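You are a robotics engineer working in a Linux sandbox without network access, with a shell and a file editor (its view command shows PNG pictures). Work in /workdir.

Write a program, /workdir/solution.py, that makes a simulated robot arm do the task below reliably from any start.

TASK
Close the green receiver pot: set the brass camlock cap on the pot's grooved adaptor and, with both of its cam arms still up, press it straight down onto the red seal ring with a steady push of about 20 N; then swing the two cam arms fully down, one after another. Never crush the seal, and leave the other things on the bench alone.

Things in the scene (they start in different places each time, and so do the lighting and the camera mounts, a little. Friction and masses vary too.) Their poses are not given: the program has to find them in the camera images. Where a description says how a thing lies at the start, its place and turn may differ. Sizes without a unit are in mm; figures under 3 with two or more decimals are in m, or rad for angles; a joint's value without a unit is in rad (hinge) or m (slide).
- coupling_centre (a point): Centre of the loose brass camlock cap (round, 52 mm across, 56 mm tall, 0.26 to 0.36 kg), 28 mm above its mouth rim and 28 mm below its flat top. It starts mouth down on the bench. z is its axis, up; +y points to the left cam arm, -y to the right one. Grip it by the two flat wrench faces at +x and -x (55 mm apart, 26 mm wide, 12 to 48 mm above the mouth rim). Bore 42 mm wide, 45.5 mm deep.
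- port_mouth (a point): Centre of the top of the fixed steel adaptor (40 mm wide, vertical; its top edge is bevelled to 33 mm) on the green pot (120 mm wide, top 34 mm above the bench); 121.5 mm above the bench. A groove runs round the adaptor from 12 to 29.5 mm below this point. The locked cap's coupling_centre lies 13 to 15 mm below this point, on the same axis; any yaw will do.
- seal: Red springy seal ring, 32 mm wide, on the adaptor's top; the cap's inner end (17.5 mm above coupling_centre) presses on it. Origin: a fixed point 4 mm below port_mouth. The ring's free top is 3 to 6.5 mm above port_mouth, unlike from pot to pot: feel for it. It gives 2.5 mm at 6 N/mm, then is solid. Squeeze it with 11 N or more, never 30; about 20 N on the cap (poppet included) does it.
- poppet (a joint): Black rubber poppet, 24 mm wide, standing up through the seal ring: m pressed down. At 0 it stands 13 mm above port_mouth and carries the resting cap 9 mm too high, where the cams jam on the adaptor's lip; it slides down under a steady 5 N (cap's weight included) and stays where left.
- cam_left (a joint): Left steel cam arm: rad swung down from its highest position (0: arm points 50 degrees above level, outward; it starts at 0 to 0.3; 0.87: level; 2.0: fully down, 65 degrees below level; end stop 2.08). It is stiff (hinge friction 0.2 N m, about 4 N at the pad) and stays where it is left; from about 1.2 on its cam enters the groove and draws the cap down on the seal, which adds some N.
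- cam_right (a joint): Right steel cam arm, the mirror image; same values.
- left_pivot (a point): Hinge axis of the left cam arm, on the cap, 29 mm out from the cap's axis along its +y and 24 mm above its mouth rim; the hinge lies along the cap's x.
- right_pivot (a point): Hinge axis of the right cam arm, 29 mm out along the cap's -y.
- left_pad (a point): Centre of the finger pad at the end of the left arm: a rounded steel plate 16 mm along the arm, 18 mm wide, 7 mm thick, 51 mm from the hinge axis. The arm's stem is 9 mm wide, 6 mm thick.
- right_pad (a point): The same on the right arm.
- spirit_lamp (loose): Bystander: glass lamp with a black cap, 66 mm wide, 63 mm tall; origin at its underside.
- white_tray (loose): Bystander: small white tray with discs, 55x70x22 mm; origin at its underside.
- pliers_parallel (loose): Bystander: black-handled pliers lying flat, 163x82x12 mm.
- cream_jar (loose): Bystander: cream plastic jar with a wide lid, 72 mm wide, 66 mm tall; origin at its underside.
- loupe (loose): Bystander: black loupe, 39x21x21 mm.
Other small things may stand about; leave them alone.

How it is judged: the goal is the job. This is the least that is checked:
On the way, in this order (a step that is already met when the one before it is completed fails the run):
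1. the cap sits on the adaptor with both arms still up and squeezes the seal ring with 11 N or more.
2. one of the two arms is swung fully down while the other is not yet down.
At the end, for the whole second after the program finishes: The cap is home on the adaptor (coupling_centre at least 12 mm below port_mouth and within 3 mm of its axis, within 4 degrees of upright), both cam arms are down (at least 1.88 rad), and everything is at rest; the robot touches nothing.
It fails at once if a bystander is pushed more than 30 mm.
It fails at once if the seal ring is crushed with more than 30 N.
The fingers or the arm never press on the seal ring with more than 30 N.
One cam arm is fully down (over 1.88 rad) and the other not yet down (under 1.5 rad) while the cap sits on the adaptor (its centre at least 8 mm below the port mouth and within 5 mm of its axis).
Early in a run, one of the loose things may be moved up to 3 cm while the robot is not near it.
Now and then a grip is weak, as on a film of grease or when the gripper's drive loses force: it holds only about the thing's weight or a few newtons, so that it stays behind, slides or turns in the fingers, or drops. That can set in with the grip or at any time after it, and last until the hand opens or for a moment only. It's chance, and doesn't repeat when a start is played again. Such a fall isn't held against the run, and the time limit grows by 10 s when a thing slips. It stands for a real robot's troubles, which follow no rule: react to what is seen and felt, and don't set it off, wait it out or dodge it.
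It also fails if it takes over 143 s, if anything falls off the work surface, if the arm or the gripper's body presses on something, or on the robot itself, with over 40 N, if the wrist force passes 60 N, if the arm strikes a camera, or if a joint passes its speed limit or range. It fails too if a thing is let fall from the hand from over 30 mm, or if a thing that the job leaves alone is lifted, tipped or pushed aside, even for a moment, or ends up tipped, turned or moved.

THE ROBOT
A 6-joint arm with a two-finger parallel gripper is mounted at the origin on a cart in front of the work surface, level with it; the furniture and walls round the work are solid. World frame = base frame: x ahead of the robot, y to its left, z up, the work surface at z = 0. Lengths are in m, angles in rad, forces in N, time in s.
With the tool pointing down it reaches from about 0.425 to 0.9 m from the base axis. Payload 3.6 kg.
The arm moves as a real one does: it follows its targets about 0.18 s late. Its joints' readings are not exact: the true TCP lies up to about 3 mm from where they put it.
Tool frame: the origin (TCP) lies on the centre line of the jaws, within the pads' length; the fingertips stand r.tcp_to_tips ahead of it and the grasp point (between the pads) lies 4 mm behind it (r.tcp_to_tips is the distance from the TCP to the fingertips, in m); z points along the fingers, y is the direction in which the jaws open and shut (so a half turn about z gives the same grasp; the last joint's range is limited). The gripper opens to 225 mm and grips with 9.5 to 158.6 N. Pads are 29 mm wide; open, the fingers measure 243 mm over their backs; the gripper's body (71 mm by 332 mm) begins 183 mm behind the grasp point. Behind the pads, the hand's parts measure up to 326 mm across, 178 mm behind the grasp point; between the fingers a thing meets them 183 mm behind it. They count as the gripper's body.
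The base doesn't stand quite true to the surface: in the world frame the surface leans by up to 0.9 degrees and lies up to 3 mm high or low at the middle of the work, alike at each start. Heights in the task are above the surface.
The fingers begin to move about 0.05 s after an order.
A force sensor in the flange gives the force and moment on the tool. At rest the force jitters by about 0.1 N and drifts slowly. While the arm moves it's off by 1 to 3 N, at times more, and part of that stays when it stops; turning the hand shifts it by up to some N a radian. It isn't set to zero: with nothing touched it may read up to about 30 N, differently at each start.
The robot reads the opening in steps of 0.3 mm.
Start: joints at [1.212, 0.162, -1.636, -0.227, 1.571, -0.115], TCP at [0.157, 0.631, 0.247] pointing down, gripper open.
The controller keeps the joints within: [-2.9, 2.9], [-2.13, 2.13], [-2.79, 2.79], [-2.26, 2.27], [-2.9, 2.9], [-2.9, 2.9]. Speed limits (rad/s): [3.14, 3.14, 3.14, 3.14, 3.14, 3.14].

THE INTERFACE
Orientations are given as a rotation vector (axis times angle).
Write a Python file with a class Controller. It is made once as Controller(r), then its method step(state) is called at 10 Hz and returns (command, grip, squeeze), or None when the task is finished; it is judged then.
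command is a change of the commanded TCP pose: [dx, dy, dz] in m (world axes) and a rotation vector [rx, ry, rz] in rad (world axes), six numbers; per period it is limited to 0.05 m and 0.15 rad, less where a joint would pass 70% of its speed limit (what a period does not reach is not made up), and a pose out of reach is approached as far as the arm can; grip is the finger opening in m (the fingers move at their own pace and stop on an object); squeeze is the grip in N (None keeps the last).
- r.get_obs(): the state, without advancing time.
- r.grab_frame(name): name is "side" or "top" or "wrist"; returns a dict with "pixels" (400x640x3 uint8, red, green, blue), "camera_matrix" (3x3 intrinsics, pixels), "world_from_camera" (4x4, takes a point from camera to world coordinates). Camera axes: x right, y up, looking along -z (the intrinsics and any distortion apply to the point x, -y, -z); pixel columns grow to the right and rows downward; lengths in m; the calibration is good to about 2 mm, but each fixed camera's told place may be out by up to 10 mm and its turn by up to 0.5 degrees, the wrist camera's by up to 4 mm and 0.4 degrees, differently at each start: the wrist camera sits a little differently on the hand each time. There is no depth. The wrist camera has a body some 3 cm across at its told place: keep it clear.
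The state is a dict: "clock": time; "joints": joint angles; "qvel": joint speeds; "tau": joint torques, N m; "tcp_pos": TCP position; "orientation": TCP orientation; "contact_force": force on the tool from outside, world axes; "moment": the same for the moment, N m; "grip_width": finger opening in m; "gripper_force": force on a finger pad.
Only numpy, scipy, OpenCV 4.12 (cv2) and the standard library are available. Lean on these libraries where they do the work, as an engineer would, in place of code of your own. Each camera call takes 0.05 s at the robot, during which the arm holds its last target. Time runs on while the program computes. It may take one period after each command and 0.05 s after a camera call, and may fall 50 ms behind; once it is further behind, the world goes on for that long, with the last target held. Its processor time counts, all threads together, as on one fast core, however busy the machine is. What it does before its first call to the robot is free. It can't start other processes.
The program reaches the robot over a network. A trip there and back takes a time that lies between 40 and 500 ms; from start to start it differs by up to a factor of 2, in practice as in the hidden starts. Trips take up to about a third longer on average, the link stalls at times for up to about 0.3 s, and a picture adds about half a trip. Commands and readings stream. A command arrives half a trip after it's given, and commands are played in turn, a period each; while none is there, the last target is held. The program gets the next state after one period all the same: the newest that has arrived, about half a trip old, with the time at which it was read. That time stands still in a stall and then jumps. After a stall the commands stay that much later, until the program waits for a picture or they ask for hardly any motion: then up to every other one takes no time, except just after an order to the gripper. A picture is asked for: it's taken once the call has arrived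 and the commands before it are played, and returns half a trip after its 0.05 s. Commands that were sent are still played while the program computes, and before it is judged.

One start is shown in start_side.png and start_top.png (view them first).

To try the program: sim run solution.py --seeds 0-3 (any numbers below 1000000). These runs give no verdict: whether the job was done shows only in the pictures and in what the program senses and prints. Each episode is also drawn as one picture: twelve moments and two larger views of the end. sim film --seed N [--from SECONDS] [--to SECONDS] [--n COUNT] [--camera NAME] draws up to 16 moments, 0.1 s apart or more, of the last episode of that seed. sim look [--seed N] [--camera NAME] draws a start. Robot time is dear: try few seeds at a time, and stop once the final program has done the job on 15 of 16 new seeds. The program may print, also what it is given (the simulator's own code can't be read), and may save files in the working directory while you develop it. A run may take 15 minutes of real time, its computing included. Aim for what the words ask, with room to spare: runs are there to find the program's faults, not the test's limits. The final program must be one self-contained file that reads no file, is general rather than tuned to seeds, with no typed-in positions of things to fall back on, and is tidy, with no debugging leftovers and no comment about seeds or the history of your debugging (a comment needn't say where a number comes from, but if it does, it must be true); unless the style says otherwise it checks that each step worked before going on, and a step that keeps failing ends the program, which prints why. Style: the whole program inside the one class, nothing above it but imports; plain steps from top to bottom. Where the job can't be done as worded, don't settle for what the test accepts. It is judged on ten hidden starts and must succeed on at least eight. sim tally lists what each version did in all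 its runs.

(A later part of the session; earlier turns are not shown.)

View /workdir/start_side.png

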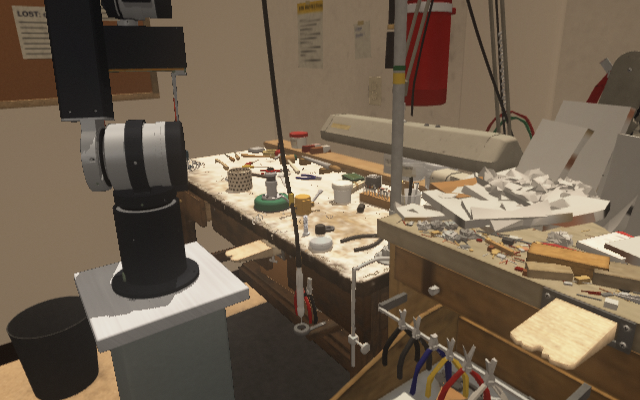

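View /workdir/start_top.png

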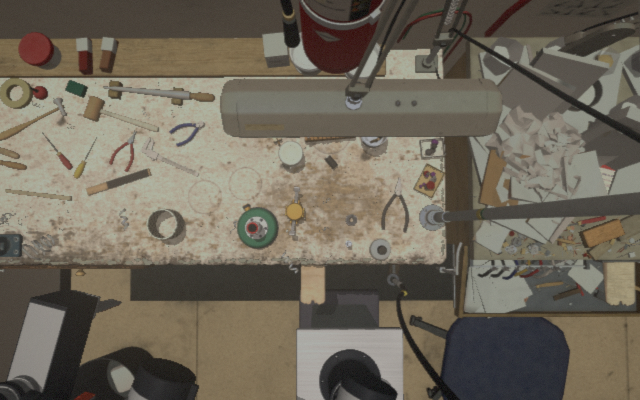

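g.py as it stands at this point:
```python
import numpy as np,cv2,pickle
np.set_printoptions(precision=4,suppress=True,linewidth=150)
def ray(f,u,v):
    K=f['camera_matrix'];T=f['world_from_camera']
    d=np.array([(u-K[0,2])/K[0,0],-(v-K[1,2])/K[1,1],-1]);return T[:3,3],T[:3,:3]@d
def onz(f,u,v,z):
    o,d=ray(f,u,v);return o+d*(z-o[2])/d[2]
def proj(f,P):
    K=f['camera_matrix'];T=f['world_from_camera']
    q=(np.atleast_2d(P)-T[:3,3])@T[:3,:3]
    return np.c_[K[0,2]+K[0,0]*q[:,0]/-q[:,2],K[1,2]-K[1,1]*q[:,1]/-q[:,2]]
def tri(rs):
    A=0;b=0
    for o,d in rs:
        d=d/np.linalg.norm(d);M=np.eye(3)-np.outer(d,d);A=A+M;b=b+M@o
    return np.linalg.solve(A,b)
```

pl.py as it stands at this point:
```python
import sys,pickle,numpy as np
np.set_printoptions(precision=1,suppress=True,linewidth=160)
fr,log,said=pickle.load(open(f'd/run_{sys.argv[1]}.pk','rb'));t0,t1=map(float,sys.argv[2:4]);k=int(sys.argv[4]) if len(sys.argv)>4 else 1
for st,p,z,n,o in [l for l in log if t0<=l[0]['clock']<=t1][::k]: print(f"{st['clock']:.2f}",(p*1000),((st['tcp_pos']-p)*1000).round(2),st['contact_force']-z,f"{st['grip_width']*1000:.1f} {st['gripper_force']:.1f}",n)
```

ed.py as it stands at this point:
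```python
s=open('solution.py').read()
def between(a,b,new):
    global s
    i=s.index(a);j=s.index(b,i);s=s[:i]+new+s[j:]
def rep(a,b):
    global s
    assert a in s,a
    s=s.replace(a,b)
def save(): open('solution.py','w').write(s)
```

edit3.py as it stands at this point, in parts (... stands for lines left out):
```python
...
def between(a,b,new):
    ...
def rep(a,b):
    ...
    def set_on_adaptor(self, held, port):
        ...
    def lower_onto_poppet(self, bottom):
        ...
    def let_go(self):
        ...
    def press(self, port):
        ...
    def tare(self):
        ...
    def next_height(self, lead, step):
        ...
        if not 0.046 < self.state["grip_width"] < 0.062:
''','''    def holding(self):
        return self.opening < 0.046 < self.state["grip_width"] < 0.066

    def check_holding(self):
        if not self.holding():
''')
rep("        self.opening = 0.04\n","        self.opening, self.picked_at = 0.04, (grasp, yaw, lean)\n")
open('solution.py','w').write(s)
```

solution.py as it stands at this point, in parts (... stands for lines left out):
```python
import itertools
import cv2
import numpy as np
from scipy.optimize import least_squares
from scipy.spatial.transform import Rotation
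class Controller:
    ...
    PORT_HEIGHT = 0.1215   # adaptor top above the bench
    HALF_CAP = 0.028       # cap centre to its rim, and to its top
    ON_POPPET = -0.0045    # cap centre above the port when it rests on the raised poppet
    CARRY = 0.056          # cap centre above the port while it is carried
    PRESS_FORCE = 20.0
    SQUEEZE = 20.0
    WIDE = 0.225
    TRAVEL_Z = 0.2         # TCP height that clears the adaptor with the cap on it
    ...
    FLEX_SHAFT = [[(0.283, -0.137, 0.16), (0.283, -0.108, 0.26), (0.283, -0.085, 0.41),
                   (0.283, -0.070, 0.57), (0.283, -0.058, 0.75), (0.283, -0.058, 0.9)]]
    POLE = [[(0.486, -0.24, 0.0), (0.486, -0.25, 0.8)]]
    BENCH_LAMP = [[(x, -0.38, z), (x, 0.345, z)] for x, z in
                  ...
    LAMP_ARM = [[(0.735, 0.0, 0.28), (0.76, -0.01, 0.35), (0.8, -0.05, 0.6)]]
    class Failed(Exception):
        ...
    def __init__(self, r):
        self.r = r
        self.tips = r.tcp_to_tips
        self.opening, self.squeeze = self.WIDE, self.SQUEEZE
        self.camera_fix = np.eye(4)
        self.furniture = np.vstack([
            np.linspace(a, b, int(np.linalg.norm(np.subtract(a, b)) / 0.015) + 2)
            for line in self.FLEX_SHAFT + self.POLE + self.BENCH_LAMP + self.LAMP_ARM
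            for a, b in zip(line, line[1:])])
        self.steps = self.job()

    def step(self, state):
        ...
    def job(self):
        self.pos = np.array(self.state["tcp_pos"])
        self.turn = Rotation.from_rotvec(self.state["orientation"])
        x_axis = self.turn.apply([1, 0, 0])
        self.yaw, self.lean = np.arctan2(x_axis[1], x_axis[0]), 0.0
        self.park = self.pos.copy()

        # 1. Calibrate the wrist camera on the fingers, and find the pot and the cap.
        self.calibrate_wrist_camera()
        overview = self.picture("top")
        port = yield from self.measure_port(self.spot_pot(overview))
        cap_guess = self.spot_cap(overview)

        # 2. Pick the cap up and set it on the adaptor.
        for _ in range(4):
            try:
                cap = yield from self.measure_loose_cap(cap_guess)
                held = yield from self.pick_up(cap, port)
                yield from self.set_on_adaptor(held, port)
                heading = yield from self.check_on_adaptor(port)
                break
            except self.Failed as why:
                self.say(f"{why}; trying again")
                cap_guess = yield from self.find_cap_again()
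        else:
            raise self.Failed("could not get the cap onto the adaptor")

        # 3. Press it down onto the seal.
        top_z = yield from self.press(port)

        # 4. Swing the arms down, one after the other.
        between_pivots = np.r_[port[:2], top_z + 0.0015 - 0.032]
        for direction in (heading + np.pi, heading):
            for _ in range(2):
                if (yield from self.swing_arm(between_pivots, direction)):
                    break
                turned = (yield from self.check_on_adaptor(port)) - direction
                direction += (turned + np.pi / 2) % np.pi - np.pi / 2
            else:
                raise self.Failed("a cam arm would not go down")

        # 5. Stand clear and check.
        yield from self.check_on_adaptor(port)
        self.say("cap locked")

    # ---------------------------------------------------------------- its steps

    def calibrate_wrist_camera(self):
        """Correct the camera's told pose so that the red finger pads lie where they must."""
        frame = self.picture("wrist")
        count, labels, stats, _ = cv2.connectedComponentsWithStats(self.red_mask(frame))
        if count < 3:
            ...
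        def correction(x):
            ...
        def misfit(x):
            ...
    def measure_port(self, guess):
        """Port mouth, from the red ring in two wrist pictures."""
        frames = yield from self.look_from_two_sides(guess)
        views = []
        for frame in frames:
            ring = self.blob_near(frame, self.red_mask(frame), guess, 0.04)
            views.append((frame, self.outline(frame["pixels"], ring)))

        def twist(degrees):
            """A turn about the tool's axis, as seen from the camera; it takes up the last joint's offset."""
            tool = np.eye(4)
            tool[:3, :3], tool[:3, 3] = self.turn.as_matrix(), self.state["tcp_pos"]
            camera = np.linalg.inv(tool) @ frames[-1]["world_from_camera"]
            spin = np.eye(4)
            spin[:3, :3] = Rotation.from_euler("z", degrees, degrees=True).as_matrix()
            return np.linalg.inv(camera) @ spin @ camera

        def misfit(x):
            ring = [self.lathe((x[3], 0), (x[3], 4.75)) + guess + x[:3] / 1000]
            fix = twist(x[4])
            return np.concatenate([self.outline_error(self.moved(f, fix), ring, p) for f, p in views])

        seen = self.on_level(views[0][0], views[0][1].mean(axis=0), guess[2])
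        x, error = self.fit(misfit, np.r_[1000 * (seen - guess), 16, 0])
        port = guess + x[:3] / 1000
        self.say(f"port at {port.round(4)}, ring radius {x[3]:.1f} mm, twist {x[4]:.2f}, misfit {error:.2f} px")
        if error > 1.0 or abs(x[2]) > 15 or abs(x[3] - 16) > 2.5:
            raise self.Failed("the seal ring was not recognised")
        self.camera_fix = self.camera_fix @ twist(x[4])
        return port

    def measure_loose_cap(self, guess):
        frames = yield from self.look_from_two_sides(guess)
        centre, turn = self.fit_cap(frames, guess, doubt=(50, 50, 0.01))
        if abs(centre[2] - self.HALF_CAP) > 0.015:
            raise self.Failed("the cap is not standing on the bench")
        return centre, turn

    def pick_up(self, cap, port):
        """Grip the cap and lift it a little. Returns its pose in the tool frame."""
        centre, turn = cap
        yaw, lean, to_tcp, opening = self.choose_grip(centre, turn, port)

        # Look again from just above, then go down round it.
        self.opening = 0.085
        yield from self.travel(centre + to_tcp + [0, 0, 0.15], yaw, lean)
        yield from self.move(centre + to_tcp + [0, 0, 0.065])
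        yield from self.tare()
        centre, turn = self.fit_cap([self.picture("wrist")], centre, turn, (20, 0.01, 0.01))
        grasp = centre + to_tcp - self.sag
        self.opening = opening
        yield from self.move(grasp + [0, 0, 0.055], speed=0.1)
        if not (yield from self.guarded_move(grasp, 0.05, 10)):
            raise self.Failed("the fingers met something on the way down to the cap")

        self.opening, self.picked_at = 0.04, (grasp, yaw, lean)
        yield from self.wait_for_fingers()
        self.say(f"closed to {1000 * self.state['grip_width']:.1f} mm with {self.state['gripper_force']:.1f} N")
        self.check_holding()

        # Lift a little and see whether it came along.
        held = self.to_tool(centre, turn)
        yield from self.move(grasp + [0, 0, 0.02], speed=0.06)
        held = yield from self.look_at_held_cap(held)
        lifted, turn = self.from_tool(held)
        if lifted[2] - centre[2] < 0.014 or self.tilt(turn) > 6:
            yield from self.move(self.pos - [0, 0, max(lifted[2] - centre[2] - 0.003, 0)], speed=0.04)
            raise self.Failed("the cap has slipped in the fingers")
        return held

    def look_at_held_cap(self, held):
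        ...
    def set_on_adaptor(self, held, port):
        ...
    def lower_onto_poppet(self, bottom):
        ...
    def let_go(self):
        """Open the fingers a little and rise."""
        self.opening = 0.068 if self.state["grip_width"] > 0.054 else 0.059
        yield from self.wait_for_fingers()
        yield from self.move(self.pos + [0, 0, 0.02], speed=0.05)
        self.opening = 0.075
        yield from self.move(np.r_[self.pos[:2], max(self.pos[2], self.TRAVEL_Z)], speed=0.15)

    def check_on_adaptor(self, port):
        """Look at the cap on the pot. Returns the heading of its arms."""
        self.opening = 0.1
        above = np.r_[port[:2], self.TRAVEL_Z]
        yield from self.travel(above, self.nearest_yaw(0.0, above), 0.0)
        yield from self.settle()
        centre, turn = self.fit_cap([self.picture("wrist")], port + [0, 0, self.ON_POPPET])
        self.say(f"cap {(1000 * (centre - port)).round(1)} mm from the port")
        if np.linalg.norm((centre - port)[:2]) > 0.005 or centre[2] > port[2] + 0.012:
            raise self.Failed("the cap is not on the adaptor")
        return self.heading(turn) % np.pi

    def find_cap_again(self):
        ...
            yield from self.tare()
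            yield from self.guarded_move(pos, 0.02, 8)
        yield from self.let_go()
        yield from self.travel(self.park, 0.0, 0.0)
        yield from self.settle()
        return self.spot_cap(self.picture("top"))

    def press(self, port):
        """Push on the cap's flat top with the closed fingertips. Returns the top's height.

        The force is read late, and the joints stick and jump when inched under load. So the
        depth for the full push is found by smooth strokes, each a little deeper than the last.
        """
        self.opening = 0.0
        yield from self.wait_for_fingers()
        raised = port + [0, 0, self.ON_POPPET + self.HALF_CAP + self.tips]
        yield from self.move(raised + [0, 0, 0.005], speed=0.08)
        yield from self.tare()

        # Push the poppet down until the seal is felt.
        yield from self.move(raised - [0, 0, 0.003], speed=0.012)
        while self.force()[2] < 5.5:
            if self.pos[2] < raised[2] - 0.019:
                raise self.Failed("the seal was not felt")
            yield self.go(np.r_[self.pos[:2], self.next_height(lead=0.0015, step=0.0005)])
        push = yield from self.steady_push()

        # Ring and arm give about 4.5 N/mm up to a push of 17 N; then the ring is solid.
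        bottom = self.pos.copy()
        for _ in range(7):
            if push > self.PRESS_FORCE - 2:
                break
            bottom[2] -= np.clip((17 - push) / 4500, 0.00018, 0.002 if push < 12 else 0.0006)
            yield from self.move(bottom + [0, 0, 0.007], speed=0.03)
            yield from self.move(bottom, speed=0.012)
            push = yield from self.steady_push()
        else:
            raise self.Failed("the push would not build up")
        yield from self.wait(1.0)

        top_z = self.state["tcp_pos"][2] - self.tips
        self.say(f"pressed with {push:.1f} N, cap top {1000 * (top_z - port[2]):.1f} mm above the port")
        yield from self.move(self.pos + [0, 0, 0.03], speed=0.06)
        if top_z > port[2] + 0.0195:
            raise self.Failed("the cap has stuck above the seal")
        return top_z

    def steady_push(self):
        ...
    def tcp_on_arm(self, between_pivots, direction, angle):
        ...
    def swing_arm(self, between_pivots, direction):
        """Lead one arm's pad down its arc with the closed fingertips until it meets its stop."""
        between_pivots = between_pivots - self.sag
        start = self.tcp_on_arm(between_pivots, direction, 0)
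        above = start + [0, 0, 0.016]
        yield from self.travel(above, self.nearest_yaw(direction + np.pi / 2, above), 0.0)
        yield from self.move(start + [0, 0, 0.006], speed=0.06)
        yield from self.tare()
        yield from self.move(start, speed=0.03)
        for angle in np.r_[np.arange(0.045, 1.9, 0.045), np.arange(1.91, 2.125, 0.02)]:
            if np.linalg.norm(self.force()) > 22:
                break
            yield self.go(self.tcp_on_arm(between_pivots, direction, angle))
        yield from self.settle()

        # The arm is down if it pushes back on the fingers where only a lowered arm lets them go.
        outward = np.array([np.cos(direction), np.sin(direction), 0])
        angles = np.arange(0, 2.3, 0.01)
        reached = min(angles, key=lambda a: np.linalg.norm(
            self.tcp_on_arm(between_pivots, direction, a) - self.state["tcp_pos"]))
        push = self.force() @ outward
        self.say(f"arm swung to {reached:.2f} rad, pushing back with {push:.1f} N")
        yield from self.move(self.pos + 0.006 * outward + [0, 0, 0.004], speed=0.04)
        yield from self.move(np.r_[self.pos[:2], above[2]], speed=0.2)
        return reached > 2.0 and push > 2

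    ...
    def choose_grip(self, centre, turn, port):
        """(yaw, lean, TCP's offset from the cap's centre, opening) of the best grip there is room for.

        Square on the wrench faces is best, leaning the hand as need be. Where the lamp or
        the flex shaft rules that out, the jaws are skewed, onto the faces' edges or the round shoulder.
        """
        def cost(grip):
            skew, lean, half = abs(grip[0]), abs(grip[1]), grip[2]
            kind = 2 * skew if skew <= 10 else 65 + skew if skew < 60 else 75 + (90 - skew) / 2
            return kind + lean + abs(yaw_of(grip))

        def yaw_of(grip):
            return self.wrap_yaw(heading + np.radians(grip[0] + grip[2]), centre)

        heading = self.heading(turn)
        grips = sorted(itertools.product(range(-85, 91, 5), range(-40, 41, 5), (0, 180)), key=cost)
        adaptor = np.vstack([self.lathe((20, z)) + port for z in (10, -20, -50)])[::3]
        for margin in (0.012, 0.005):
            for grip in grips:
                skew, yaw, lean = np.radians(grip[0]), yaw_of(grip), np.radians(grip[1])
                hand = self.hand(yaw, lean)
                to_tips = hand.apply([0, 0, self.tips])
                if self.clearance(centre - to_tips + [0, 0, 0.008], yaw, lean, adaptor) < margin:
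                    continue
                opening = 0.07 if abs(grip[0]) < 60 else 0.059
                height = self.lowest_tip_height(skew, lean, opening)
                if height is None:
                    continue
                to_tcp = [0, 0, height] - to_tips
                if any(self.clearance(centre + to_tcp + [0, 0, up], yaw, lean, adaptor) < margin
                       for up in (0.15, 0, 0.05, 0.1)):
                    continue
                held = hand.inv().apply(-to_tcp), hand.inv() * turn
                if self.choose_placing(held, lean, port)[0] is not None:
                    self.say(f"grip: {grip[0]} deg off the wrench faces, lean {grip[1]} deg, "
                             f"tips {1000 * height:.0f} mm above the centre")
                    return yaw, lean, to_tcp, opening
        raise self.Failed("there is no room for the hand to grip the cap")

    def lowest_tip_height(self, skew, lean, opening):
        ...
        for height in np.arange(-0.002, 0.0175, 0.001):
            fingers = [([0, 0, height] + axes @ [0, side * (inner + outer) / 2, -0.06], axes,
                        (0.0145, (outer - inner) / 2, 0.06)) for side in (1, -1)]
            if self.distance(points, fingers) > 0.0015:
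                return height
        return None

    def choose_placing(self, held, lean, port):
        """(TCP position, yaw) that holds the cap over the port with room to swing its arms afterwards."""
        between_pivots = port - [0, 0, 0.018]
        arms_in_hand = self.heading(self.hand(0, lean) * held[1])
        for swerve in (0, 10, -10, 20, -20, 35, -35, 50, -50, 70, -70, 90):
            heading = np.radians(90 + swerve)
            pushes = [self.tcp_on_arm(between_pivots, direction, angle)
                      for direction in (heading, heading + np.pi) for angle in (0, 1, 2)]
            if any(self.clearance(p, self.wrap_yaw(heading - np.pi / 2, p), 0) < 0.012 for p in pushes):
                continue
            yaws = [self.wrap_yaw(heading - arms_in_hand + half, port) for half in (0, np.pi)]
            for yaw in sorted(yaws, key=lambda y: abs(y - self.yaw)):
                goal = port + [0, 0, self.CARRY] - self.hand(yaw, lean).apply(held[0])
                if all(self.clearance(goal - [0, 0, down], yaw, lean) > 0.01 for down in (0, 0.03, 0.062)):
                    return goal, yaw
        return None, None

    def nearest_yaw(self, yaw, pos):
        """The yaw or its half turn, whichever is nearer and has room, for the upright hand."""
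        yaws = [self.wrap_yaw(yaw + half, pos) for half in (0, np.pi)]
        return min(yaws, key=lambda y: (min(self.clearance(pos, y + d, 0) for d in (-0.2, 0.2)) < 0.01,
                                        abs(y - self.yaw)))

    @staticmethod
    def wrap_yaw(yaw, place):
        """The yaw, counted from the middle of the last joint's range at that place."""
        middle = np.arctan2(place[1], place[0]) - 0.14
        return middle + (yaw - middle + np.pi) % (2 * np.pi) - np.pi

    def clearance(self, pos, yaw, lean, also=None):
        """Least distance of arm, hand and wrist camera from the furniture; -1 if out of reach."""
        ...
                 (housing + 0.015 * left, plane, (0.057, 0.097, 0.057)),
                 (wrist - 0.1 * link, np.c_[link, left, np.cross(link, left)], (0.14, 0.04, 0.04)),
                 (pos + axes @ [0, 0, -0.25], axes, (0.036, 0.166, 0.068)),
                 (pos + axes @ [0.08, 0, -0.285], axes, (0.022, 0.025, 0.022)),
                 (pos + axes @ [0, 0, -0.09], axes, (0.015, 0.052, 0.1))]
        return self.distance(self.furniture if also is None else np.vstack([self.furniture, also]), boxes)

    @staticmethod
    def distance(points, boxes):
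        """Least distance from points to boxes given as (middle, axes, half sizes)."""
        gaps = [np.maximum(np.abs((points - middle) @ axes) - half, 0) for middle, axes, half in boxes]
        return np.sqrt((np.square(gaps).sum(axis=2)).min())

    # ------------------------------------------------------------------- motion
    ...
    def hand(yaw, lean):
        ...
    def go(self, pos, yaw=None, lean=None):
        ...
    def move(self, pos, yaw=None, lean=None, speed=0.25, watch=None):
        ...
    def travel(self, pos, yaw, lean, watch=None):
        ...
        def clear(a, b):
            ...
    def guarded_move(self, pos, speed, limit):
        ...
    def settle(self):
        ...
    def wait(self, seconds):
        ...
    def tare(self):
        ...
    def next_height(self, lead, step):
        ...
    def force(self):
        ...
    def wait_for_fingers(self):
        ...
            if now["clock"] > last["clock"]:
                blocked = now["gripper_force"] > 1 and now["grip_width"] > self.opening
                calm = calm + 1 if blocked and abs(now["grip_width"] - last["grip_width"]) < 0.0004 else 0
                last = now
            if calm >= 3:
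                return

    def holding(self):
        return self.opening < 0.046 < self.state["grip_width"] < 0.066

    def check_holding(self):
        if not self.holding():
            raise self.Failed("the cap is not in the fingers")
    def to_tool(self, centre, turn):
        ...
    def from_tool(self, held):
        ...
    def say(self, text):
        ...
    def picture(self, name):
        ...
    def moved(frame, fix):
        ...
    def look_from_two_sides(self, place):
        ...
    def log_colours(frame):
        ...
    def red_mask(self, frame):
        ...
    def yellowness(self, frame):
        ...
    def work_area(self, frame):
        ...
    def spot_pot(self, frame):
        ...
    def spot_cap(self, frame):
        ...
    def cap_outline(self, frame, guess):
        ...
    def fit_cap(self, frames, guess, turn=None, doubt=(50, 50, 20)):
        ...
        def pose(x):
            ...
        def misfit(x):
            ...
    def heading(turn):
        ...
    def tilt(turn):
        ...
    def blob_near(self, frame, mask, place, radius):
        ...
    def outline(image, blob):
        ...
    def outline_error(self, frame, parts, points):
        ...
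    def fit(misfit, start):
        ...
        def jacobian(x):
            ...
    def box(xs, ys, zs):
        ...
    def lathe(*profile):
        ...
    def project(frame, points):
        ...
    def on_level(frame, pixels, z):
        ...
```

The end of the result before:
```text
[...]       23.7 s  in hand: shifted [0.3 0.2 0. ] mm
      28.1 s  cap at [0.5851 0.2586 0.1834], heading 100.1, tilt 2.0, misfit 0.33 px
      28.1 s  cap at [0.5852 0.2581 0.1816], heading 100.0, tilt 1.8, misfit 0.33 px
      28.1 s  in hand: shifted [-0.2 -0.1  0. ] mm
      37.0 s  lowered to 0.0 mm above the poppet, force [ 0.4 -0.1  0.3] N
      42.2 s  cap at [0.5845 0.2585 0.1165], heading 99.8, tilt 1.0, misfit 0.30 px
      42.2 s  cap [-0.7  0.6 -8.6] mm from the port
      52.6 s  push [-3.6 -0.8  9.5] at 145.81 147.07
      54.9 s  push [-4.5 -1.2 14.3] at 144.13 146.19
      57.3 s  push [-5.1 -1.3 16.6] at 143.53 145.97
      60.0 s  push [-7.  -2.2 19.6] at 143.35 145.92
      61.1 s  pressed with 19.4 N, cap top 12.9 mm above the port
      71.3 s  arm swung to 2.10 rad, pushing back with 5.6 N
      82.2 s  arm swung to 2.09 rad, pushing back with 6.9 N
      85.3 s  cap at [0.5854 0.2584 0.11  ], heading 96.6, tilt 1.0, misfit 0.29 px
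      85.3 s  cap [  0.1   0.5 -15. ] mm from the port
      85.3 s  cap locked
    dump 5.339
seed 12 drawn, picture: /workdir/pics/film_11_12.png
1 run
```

```bash
cd /workdir; cat > fin.py <<'E'
from g import *
import sys,re,itertools
from scipy.spatial.transform import Rotation as R
im=[]
for tag in sys.argv[1:]:
    fr,log,said=pickle.load(open(f'd/run_{tag}.pk','rb'));f=fr[-1]
    t=[x for _,x in said if x.startswith('cap at')][-1];n=[float(v) for v in re.findall(r'-?\d+\.\d*',t)];c=np.array(n[:3]);Q=R.from_euler('z',n[3]-90,degrees=True)
    u,v=proj(f,c)[0].astype(int)-80;a=cv2.resize(f['pixels'][v+20:v+120,u:u+160,::-1],None,fx=4,fy=4,interpolation=cv2.INTER_CUBIC);a=cv2.convertScaleAbs(a,alpha=1.6)
    for q,col in((1.88,(0,0,255)),(2.08,(255,255,0))):
      e=np.radians(50)-q
      for s in(1,-1):
        P=np.array([(x,s*(29+l*np.cos(e)-w*np.sin(e)),-4+l*np.sin(e)+w*np.cos(e)) for x,l,w in itertools.product((-9,9),(43,58),(-3,3))])/1000
        cv2.polylines(a,[cv2.convexHull(((proj(f,Q.apply(P)+c)-(u,v+20)+.5)*4).astype('i4'))],1,col)
    cv2.putText(a,tag,(5,20),0,.7,(255,255,255),2);im.append(a)
while len(im)%3: im.append(im[0]*0)
cv2.imwrite('m.png',np.vstack([np.hstack(im[i:i+3]) for i in range(0,len(im),3)]))
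E
python3 fin.py 6.846 3.007 0.826 5.339;  python3 pl.py 3.007 22.5 25.5 2; sim film --seed 12 --from 18 --to 26 --n 8 --camera wrist
```

View /workdir/m.png

View /workdir/pics/part_2_12.png

```text
22.59 [586.4 202.7  51.8] [0.1 0.3 0.5] [-0.1 -0.  -0.2] 59.0 0.0 pick_up/wait_for_fingers
22.82 [586.4 202.7  51.8] [0.1 0.3 0.5] [0.9 0.1 0.1] 51.2 20.2 pick_up/wait_for_fingers
23.02 [586.4 202.7  51.8] [0.1 0.3 0.5] [ 0.1 -0.1 -0. ] 51.2 20.0 pick_up/wait_for_fingers
23.22 [586.4 202.7  55.8] [ 0.1  0.3 -3.5] [-0.  -0.2 -0.2] 51.2 20.0 pick_up/move
23.41 [586.4 202.7  64. ] [  0.1   0.3 -11.7] [ 0.3 -0.2 -0.2] 51.2 20.0 pick_up/move
23.62 [586.4 202.7  70.7] [  0.1   0.3 -18.4] [ 0.1 -0.1  0. ] 51.2 20.0 pick_up/move
23.81 [586.4 202.7  71.8] [  0.1   0.3 -19.5] [ 0.1 -0.2  0. ] 51.2 20.0 pick_up/look_at_held_cap/settle
23.97 [586.4 202.7  71.8] [ -0.4   0.2 -19.8] [0.8 0.9 0.7] 51.2 20.0 pick_up/look_at_held_cap/settle
24.21 [586.4 202.7  71.8] [ -2.9  -0.4 -12.5] [-0.7 -0.7 -2.6] 50.1 20.0 pick_up/look_at_held_cap/settle
24.43 [586.4 202.7  71.8] [-0.4  0.2 -2.4] [ 0.1  0.2 -0.4] 40.4 0.0 pick_up/look_at_held_cap/settle
24.55 [586.4 202.7  71.8] [-0.2  0.3 -0.5] [ 0.2 -0.1 -0.6] 39.9 0.0 pick_up/look_at_held_cap/settle
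24.79 [586.4 202.7  71.8] [-0.   0.3  0.3] [ 0.1  0.  -0.7] 39.9 0.0 pick_up/look_at_held_cap/settle
24.99 [586.4 202.7  71.8] [0.  0.3 0.4] [ 0.3 -0.  -0.9] 39.9 0.0 find_cap_again/let_go/wait_for_fingers
25.22 [586.4 202.7  71.8] [0.1 0.3 0.5] [ 0.2 -0.1 -1. ] 39.9 0.0 find_cap_again/let_go/wait_for_fingers
25.38 [586.4 202.7  71.8] [0.1 0.4 0.5] [ 0.1 -0.  -0.9] 39.9 0.0 find_cap_again/let_go/wait_for_fingers
picture: /workdir/pics/part_2_12.png
```

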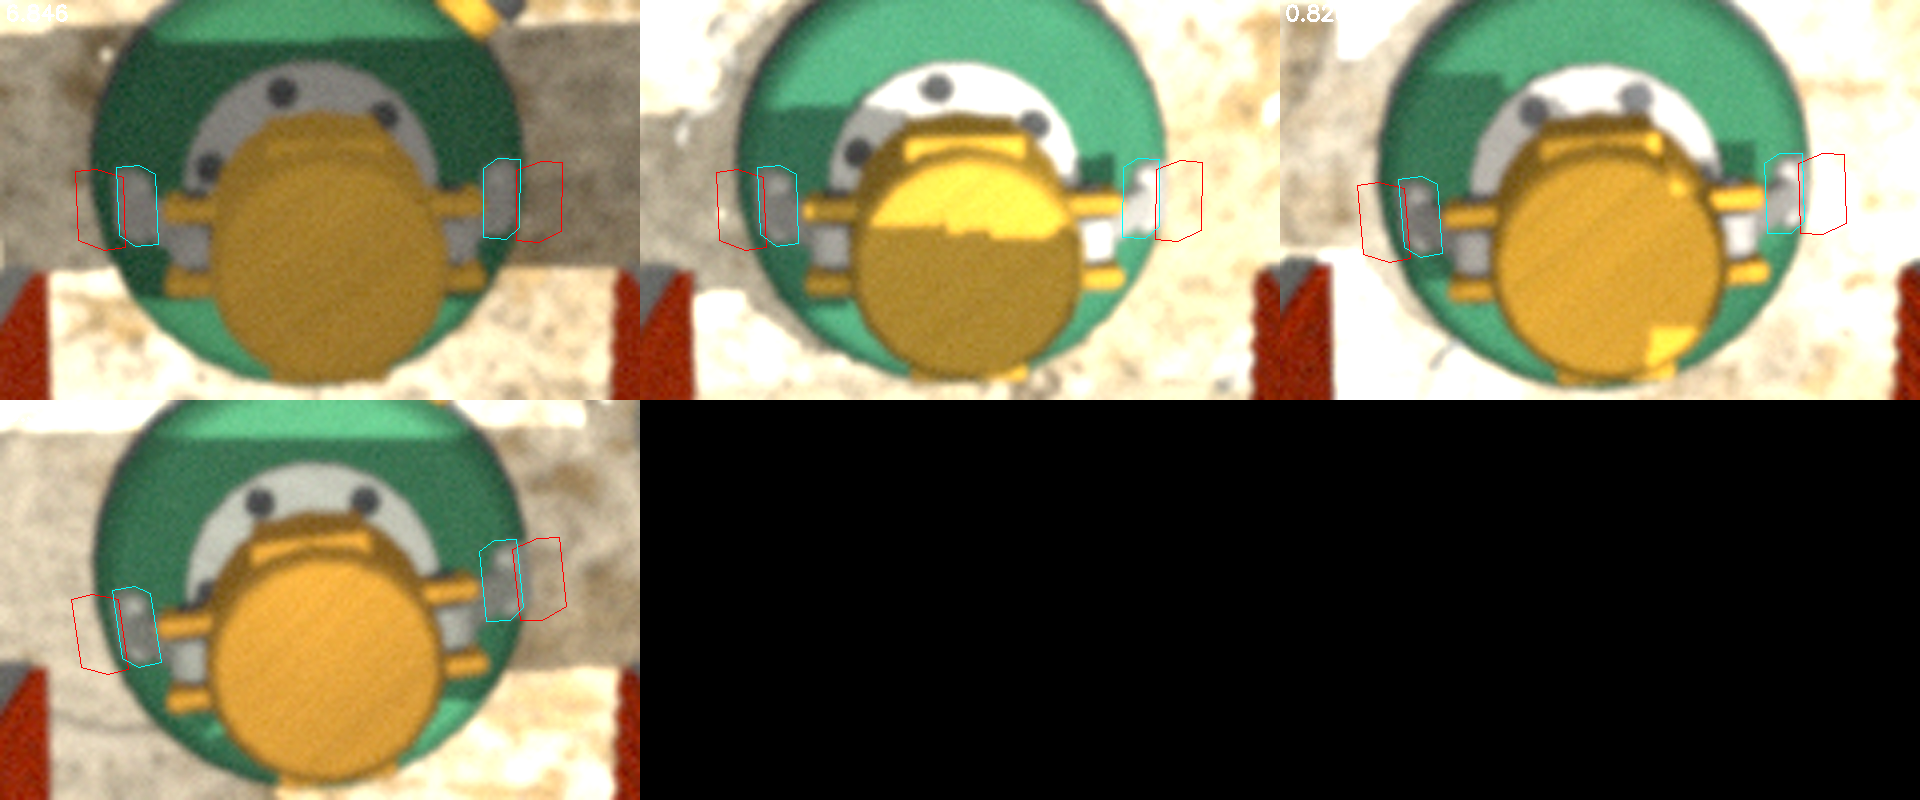

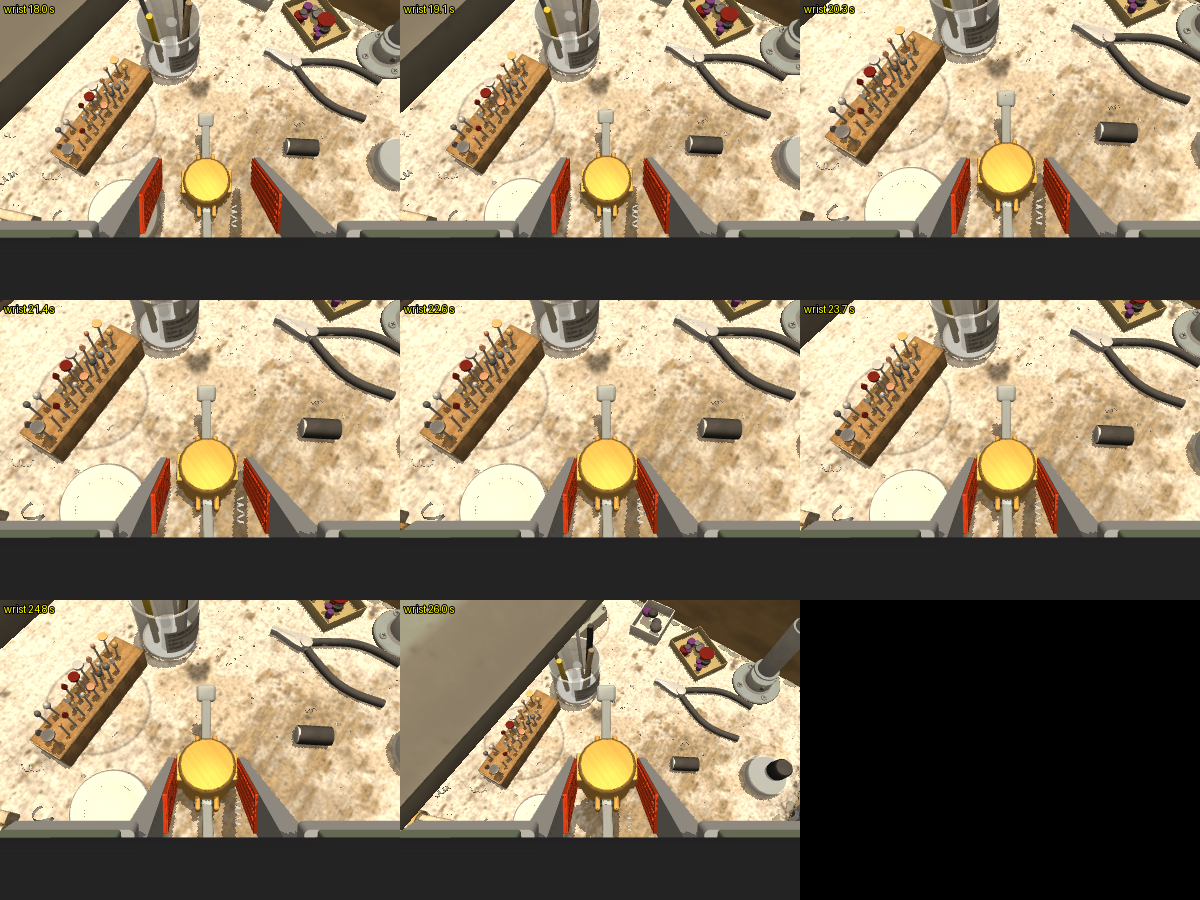

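```bash
cd /workdir; cat > st.py <<'E'
from g import *
import sys,time,re
def hm(frames,place,zb):
    n=300;gy,gx=np.meshgrid(place[1]+.18-np.arange(n+60)*.001,place[0]+.15-np.arange(n)*.001)
    P=np.c_[gx.ravel(),gy.ravel(),np.full(gx.size,zb)];I=[];ok=[]
    for f in frames:
        uv=proj(f,P).astype('f4').reshape(*gx.shape,2);a=f['pixels'].astype('f4')
        g=np.log(cv2.GaussianBlur(a.mean(2),(0,0),.7)+10);g=np.uint8(np.clip((g-3)*95,0,255))
        I.append(cv2.remap(g,uv,None,1))
    L,Rr=I
    sg=cv2.StereoSGBM_create(-4,32,7,P1=400,P2=3000,disp12MaxDiff=1,uniquenessRatio=12,speckleWindowSize=150,speckleRange=1,preFilterCap=15,mode=cv2.STEREO_SGBM_MODE_HH)
    d=sg.compute(L,Rr)/16
    c0,c1=[f['world_from_camera'][:3,3] for f in frames];b=np.linalg.norm(c0-c1);h=(c0[2]-zb)*d/1000/(b+d/1000)
    col=cv2.applyColorMap(np.uint8(np.clip(h/.12*255,0,255)),cv2.COLORMAP_JET);col[d<-4]=0
    return np.hstack([cv2.cvtColor(L,8),col])
rows=[]
for tag in sys.argv[1:]:
    fr,log,said=pickle.load(open(f'd/run_{tag}.pk','rb'))
    g=lambda k:[float(v) for v in re.findall(r'-?\d+\.\d*',[x for _,x in said if x.startswith(k)][0])]
    c=g('cap at');p=g('port at');t=time.time()
    rows.append(np.hstack([hm(fr[4:6],c,c[2]-.028),hm(fr[2:4],p,p[2]-.1215)]));print(time.time()-t)
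cv2.imwrite('m.png',np.vstack(rows))
E
python3 st.py 6.846 3.007 0.826 5.339
```

View /workdir/m.png

```text
0.0663447380065918
0.05417895317077637
0.05170869827270508
0.05264687538146973
```

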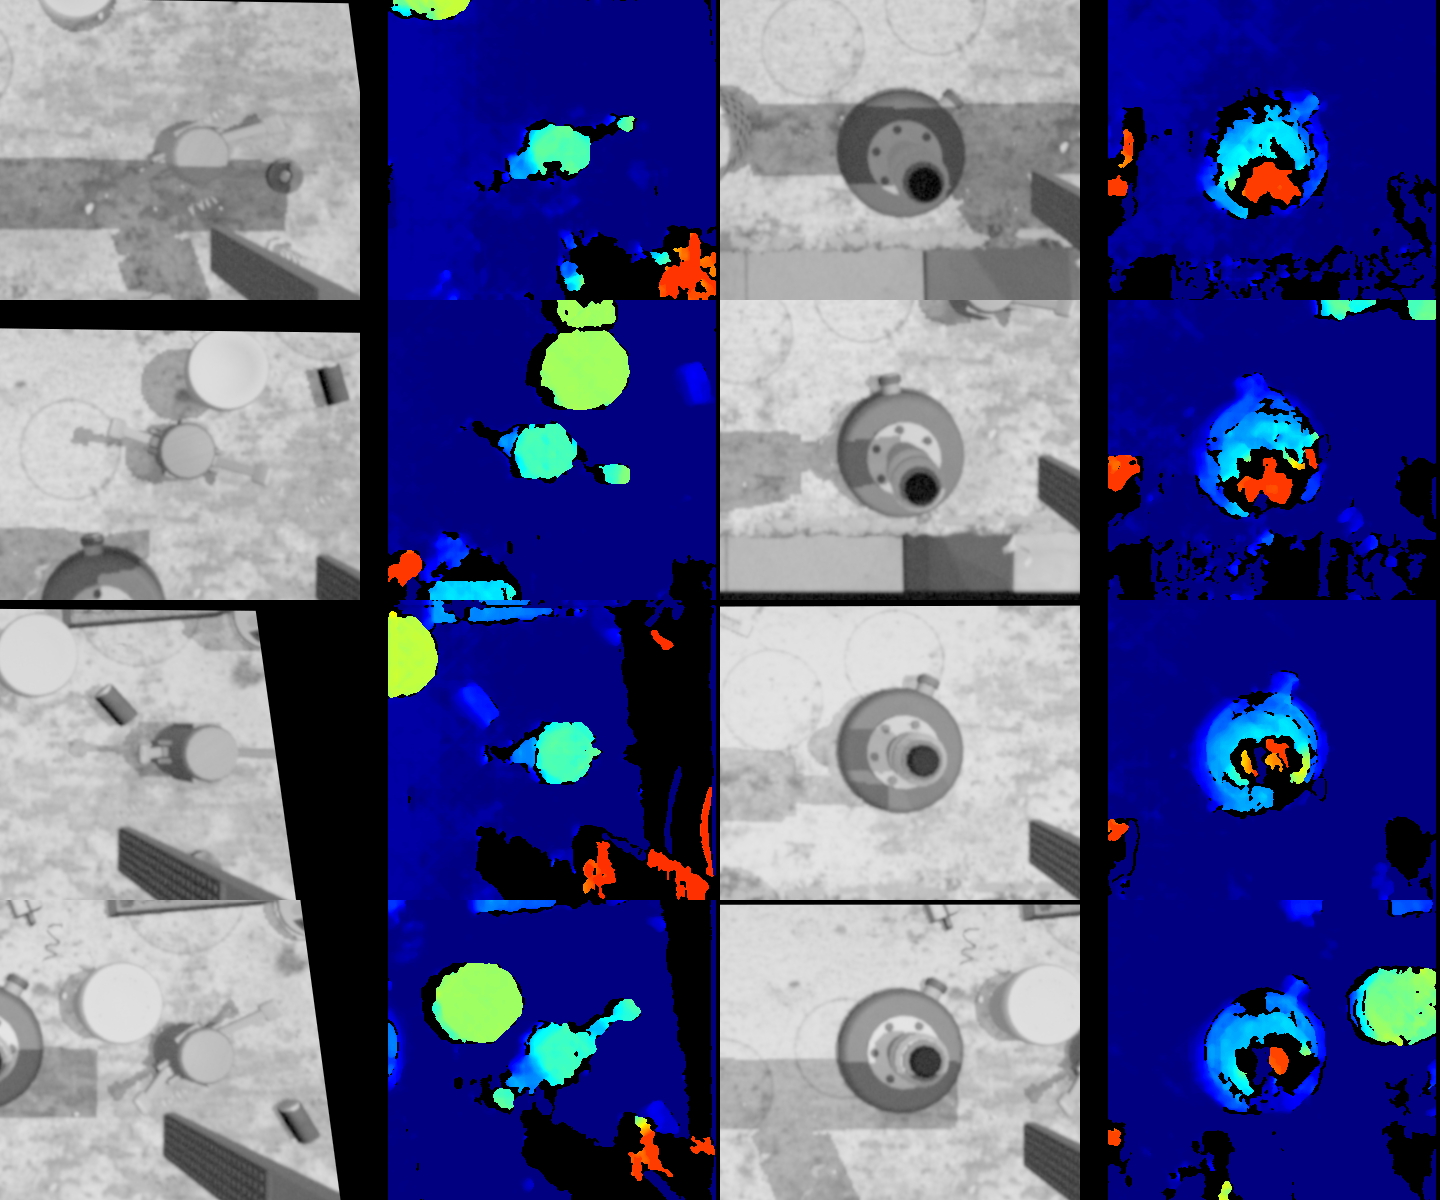

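```bash
cd /workdir; cat > edit5.py <<'E'
from ed import *
between('        # 2. Pick the cap','        # 3. Press','''        # 2. Pick the cap up and set it on the adaptor.
        for _ in range(4):
            self.picked_at = None
            try:
                cap = yield from self.measure_loose_cap(cap_guess, port)
                held = yield from self.pick_up(cap, port)
                yield from self.set_on_adaptor(held, port)
            except self.Failed as why:
                self.say(f"Setback: {why}")
                yield from self.put_back()
            if self.hand_is_over(port):
                heading = yield from self.look_at_pot(port)
                if heading is not None:
                    break
            if self.picked_at is None or not self.hand_is_over(self.picked_at[0]):
                yield from self.travel(self.park, 0.0, 0.0)
                yield from self.settle()
                cap_guess = self.spot_cap(self.picture("top"))
        else:
            raise self.Failed("could not get the cap onto the adaptor")

''')
between('        for direction in (heading + np.pi','    # ---------------------------------------------------------------- its','''        for half_turn in (np.pi, 0):
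            for _ in range(2):
                if (yield from self.swing_arm(between_pivots, heading + half_turn)):
                    break
                heading = yield from self.look_at_pot(port, heading)
                if heading is None:
                    raise self.Failed("the cap has come off the adaptor")
            else:
                raise self.Failed("a cam arm would not go down")

        # 5. Stand clear and check.
        if (yield from self.look_at_pot(port)) is None:
            raise self.Failed("the cap has come off the adaptor")
        self.say("cap locked")

''')
rep('''        self.camera_fix = self.camera_fix @ twist(x[4])
        return port
''','''        self.camera_fix = self.camera_fix @ twist(x[4])
        self.round_pot = self.standing_things([self.moved(f, twist(x[4])) for f in frames],
                                              port - [0, 0, self.PORT_HEIGHT])
        return port
''')
between('    def measure_loose_cap','    def pick_up','''    def measure_loose_cap(self, guess, port):
        """The pose of the cap on the bench. Also notes the bystanders near it and near the pot."""
        frames = yield from self.look_from_two_sides(guess)
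        centre, turn = self.fit_cap(frames, guess, doubt=(50, 50, 0.01))
        self.say(f"cap at {centre.round(4)}, arms along {np.degrees(self.heading(turn)):.0f} deg")
        if abs(centre[2] - self.HALF_CAP) > 0.015:
            raise self.Failed("the cap is not standing on the bench")

        points = np.vstack([self.round_pot, self.standing_things(frames, centre - [0, 0, self.HALF_CAP])])
        across, along, _ = np.abs(turn.inv().apply(points - centre)).T
        is_cap = (np.hypot(across, along) < 0.04) | ((across < 0.02) & (along < 0.09))
        is_pot = np.linalg.norm((points - port)[:, :2], axis=1) < 0.068
        self.bystanders = points[~is_cap & ~is_pot]
        return centre, turn

''')
between('    def check_on_adaptor','    def press(self','''    def look_at_pot(self, port, near_heading=np.pi / 2):
        """The heading of the arms of the cap on the adaptor; None if it is not seen sitting there."""
        self.opening = 0.1
        above = np.r_[port[:2], self.TRAVEL_Z]
        yield from self.travel(above, self.nearest_yaw(0.0, above), 0.0)
        yield from self.settle()
        try:
            centre, turn = self.fit_cap([self.picture("wrist")], port + [0, 0, self.ON_POPPET])
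        except self.Failed as why:
            self.say(f"Setback: {why}")
            return None
        self.say(f"cap seen {(1000 * (centre - port)).round(1)} mm from the port, tilted {self.tilt(turn):.1f} deg")
        if np.linalg.norm((centre - port)[:2]) > 0.005 or centre[2] > port[2] + 0.012:
            return None
        return near_heading + (self.heading(turn) - near_heading + np.pi / 2) % np.pi - np.pi / 2

    def put_back(self):
        """Free the hand; a cap still held aloft is first put down where it was found."""
        if self.picked_at is None:
            return
        pos, yaw, lean = self.picked_at
        if self.holding() and self.pos[2] > pos[2] + 0.025:
            yield from self.move(np.r_[self.pos[:2], max(self.pos[2], pos[2] + 0.15)], speed=0.1)
            yield from self.travel(pos + [0, 0, 0.15], yaw, lean)
            yield from self.move(pos + [0, 0, 0.03])
            yield from self.tare()
            yield from self.guarded_move(pos, 0.015, 6)
        yield from self.let_go()

''')
rep("self.opening, self.picked_at = 0.04, (grasp, yaw, lean)","self.opening = 0.04")
rep("        self.opening = 0.085\n        yield from self.travel(centre + to_tcp + [0, 0, 0.15], yaw, lean)\n","        self.opening = 0.085\n        yield from self.travel(centre + to_tcp + [0, 0, 0.15], yaw, lean)\n        self.picked_at = centre + to_tcp, yaw, lean\n")
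rep("        self.opening = opening\n","        self.opening = self.release = opening\n")
rep('self.opening = 0.068 if self.state["grip_width"] > 0.054 else 0.059','self.opening = self.release')
rep('''        self.opening = 0.075
        yield from self.move(np.r_[self.pos[:2], max(self.pos[2], self.TRAVEL_Z)], speed=0.15)''','''        yield from self.move(np.r_[self.pos[:2], max(self.pos[2], self.TRAVEL_Z - 0.02)], speed=0.15)''')
rep("self.camera_fix = np.eye(4)\n","self.camera_fix = np.eye(4)\n        self.release = 0.07\n")
rep('''        self.opening = 0.1
        above = np.r_[port[:2], self.TRAVEL_Z]
''','''        above = np.r_[port[:2], self.TRAVEL_Z]
        yield from self.move(np.r_[self.pos[:2], max(self.pos[2], above[2])])
        self.opening = 0.1
''')
rep("np.arange(1.91, 2.125, 0.02)","np.arange(1.91, 2.145, 0.02)")
between('        for margin in (0.012, 0.005):','    def choose_placing','''        near = self.bystanders[np.linalg.norm((self.bystanders - centre)[:, :2], axis=1) < 0.12]
        for margin, finger_margin in ((0.012, 0.006), (0.005, 0.002)):
            for grip in grips:
                skew, yaw, lean = np.radians(grip[0]), yaw_of(grip), np.radians(grip[1])
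                hand = self.hand(yaw, lean)
                to_tips = hand.apply([0, 0, self.tips])
                if self.clearance(centre - to_tips + [0, 0, 0.008], yaw, lean, adaptor) < margin:
                    continue
                width = 0.055 * np.cos(skew) + 0.026 * abs(np.sin(skew))
                opening = width + 0.01 if abs(grip[0]) < 60 else 0.059
                height = self.lowest_tip_height(skew, lean, opening)
                if height is None:
                    continue
                if self.distance(near, self.fingers(centre + [0, 0, height], hand, opening)) < finger_margin:
                    continue
                to_tcp = [0, 0, height] - to_tips
                if any(self.clearance(centre + to_tcp + [0, 0, up], yaw, lean, adaptor) < margin
                       for up in (0.15, 0, 0.05, 0.1)):
                    continue
                held = hand.inv().apply(-to_tcp), hand.inv() * turn
                if self.choose_placing(held, lean, port)[0] is not None:
                    self.say(f"grip: {grip[0]} deg off the wrench faces, hand leaning {grip[1]} deg")
                    return yaw, lean, to_tcp, opening
        raise self.Failed("there is no room for the hand to grip the cap")

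    def lowest_tip_height(self, skew, lean, opening):
        """Lowest fingertip height above the cap's centre that spares its raised arms and their lugs."""
        rise = np.radians(50)
        arm = [(x, 29 + s * np.cos(rise) - 3 * np.sin(rise), -4 + s * np.sin(rise) + 3 * np.cos(rise))
               for s in range(0, 60, 2) for x in ((-4.5, 0, 4.5) if s < 43 else (-9, 0, 9))]
        points = np.vstack([np.array(arm) / 1000, self.box((-10.7, 10.7), (30, 36), (3,))])
        hand = self.hand(np.pi / 2 + skew, lean)
        for height in np.arange(-0.002, 0.0175, 0.001):
            if self.distance(points, self.fingers([0, 0, height], hand, opening)) > 0.0015:
                return height
        return None

    @staticmethod
    def fingers(tips, hand, opening):
        """The space the two fingers sweep as they close from `opening` on the cap, as boxes."""
        inner, outer = min(0.026, opening / 2), opening / 2 + 0.009
        axes = hand.as_matrix()
        return [(tips + axes @ [0, side * (inner + outer) / 2, -0.06], axes, (0.0145, (outer - inner) / 2, 0.06))
                for side in (1, -1)]

''')
between('        for swerve in (0, 10','            yaws = [self.wrap_yaw(heading - arms','''        for finger_margin, swerve in itertools.product((0.008, 0.002, -1),
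                                                       (0, 10, -10, 20, -20, 35, -35, 50, -50, 70, -70, 90)):
            heading = np.radians(90 + swerve)
            pushes = [self.tcp_on_arm(between_pivots, direction, angle)
                      for direction in (heading, heading + np.pi) for angle in (0, 1, 1.6, 1.8, 2)]
            fingers = [box for p in pushes
                       for box in self.fingers(p - [0, 0, self.tips], self.hand(heading - np.pi / 2, 0), 0)]
            if any(self.clearance(p, self.wrap_yaw(heading - np.pi / 2, p), 0) < 0.012 for p in pushes):
                continue
            if self.distance(self.bystanders, fingers) < finger_margin:
                continue
''')
rep("return np.sqrt((np.square(gaps).sum(axis=2)).min())","return np.sqrt(np.square(gaps).sum(axis=2).min(initial=np.inf))")
rep('''    @staticmethod
    def log_colours''','''    def standing_things(self, frames, place):
        """Points in whatever stands 25 to 95 mm tall round a place on the bench, by stereo.

        Both pictures are mapped onto the bench at 1 mm a pixel, so disparity means height.
        """
        rows, columns = np.indices((300, 360))
        bench = place + np.dstack([150 - rows, 180 - columns, 0 * rows]) / 1000
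        maps = []
        for frame in frames:
            grey = cv2.GaussianBlur(frame["pixels"].mean(axis=2), (0, 0), 0.7)
            grey = np.uint8(np.clip((np.log(grey + 10) - 3) * 95, 0, 255))
            pixels = self.project(frame, bench.reshape(-1, 3)).reshape(300, 360, 2).astype(np.float32)
            maps.append(cv2.remap(grey, pixels, None, cv2.INTER_LINEAR))
        matcher = cv2.StereoSGBM_create(-4, 32, 7, P1=400, P2=3000, disp12MaxDiff=1, preFilterCap=15,
                                        uniquenessRatio=12, speckleWindowSize=150, speckleRange=1,
                                        mode=cv2.STEREO_SGBM_MODE_HH)
        shift = matcher.compute(*maps) / 16000
        first, second = (frame["world_from_camera"][:3, 3] for frame in frames)
        points = bench + (first - bench) * (shift / (shift + np.linalg.norm(first - second)))[..., None]
        height = points[..., 2] - place[2]
        tall = np.uint8((height > 0.025) & (height < 0.095))
        tall = cv2.erode(tall, np.ones((5, 5), np.uint8))   # block matching fattens things
        tops = points[::3, ::3][tall[::3, ::3] > 0]
        return np.vstack([tops - [0, 0, down] for down in (0, 0.015, 0.03, 0.045)])

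    @staticmethod
    def log_colours''')
rep('''    def holding(self):''','''    def hand_is_over(self, place):
        return np.linalg.norm((self.pos - place)[:2]) < 0.04

    def holding(self):''')
save()
E
python3 edit5.py; cat > t_st.py <<'E'
from g import *
import re,sys
from scipy.spatial.transform import Rotation as R
from solution import Controller
class Rr: tcp_to_tips=.008
c=Controller(Rr());ims=[]
for tag in sys.argv[1:]:
    fr,log,said=pickle.load(open(f'd/run_{tag}.pk','rb'));c.state=log[0][0];c.yaw=0
    g=lambda k:np.array([float(v) for v in re.findall(r'-?\d+\.\d*',[x for _,x in said if x.startswith(k)][0])])
    cc=g('cap at')[:3];p=g('port at')[:3];c.round_pot=c.standing_things(fr[2:4],p-[0,0,.1215])
    def l(x): return fr[4:6];yield
    c.look_from_two_sides=l
    try: next(c.measure_loose_cap(cc,p))
    except StopIteration as e: cen,turn=e.value
    import time;t=time.time();c.choose_grip(cen,turn,p);print(time.time()-t,len(c.bystanders))
    a=fr[5]['pixels'][...,::-1].copy()
    for q in proj(fr[5],c.bystanders[c.bystanders[:,2]>.055]): cv2.circle(a,q.astype(int),0,(0,0,255))
    ims.append(a)
cv2.imwrite('m.png',np.vstack([np.hstack(ims[:2]),np.hstack(ims[2:])]))
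E
python3 t_st.py 6.846 3.007 0.826 5.339
```

View /workdir/m.png

```text
   0.0 s  cap at [0.501  0.0957 0.0284], heading 113.7, tilt 0.0, misfit 0.33 px
   0.0 s  cap at [0.501  0.0957 0.0284], arms along 114 deg
   0.0 s  grip: 0 deg off the wrench faces, hand leaning 5 deg
0.00886678695678711 480
   0.0 s  cap at [0.5863 0.2031 0.0294], heading 72.4, tilt 0.0, misfit 0.27 px
   0.0 s  cap at [0.5863 0.2031 0.0294], arms along 72 deg
   0.0 s  grip: 90 deg off the wrench faces, hand leaning 0 deg
0.04758477210998535 2604
   0.0 s  cap at [0.5932 0.014  0.0239], heading 89.8, tilt 0.0, misfit 0.49 px
   0.0 s  cap at [0.5932 0.014  0.0239], arms along 90 deg
   0.0 s  grip: 40 deg off the wrench faces, hand leaning 30 deg
0.21073508262634277 1692
   0.0 s  cap at [0.5801 0.0598 0.0286], heading 125.8, tilt 0.0, misfit 0.41 px
   0.0 s  cap at [0.5801 0.0598 0.0286], arms along 126 deg
   0.0 s  grip: 0 deg off the wrench faces, hand leaning 30 deg
0.0322117805480957 4312
```

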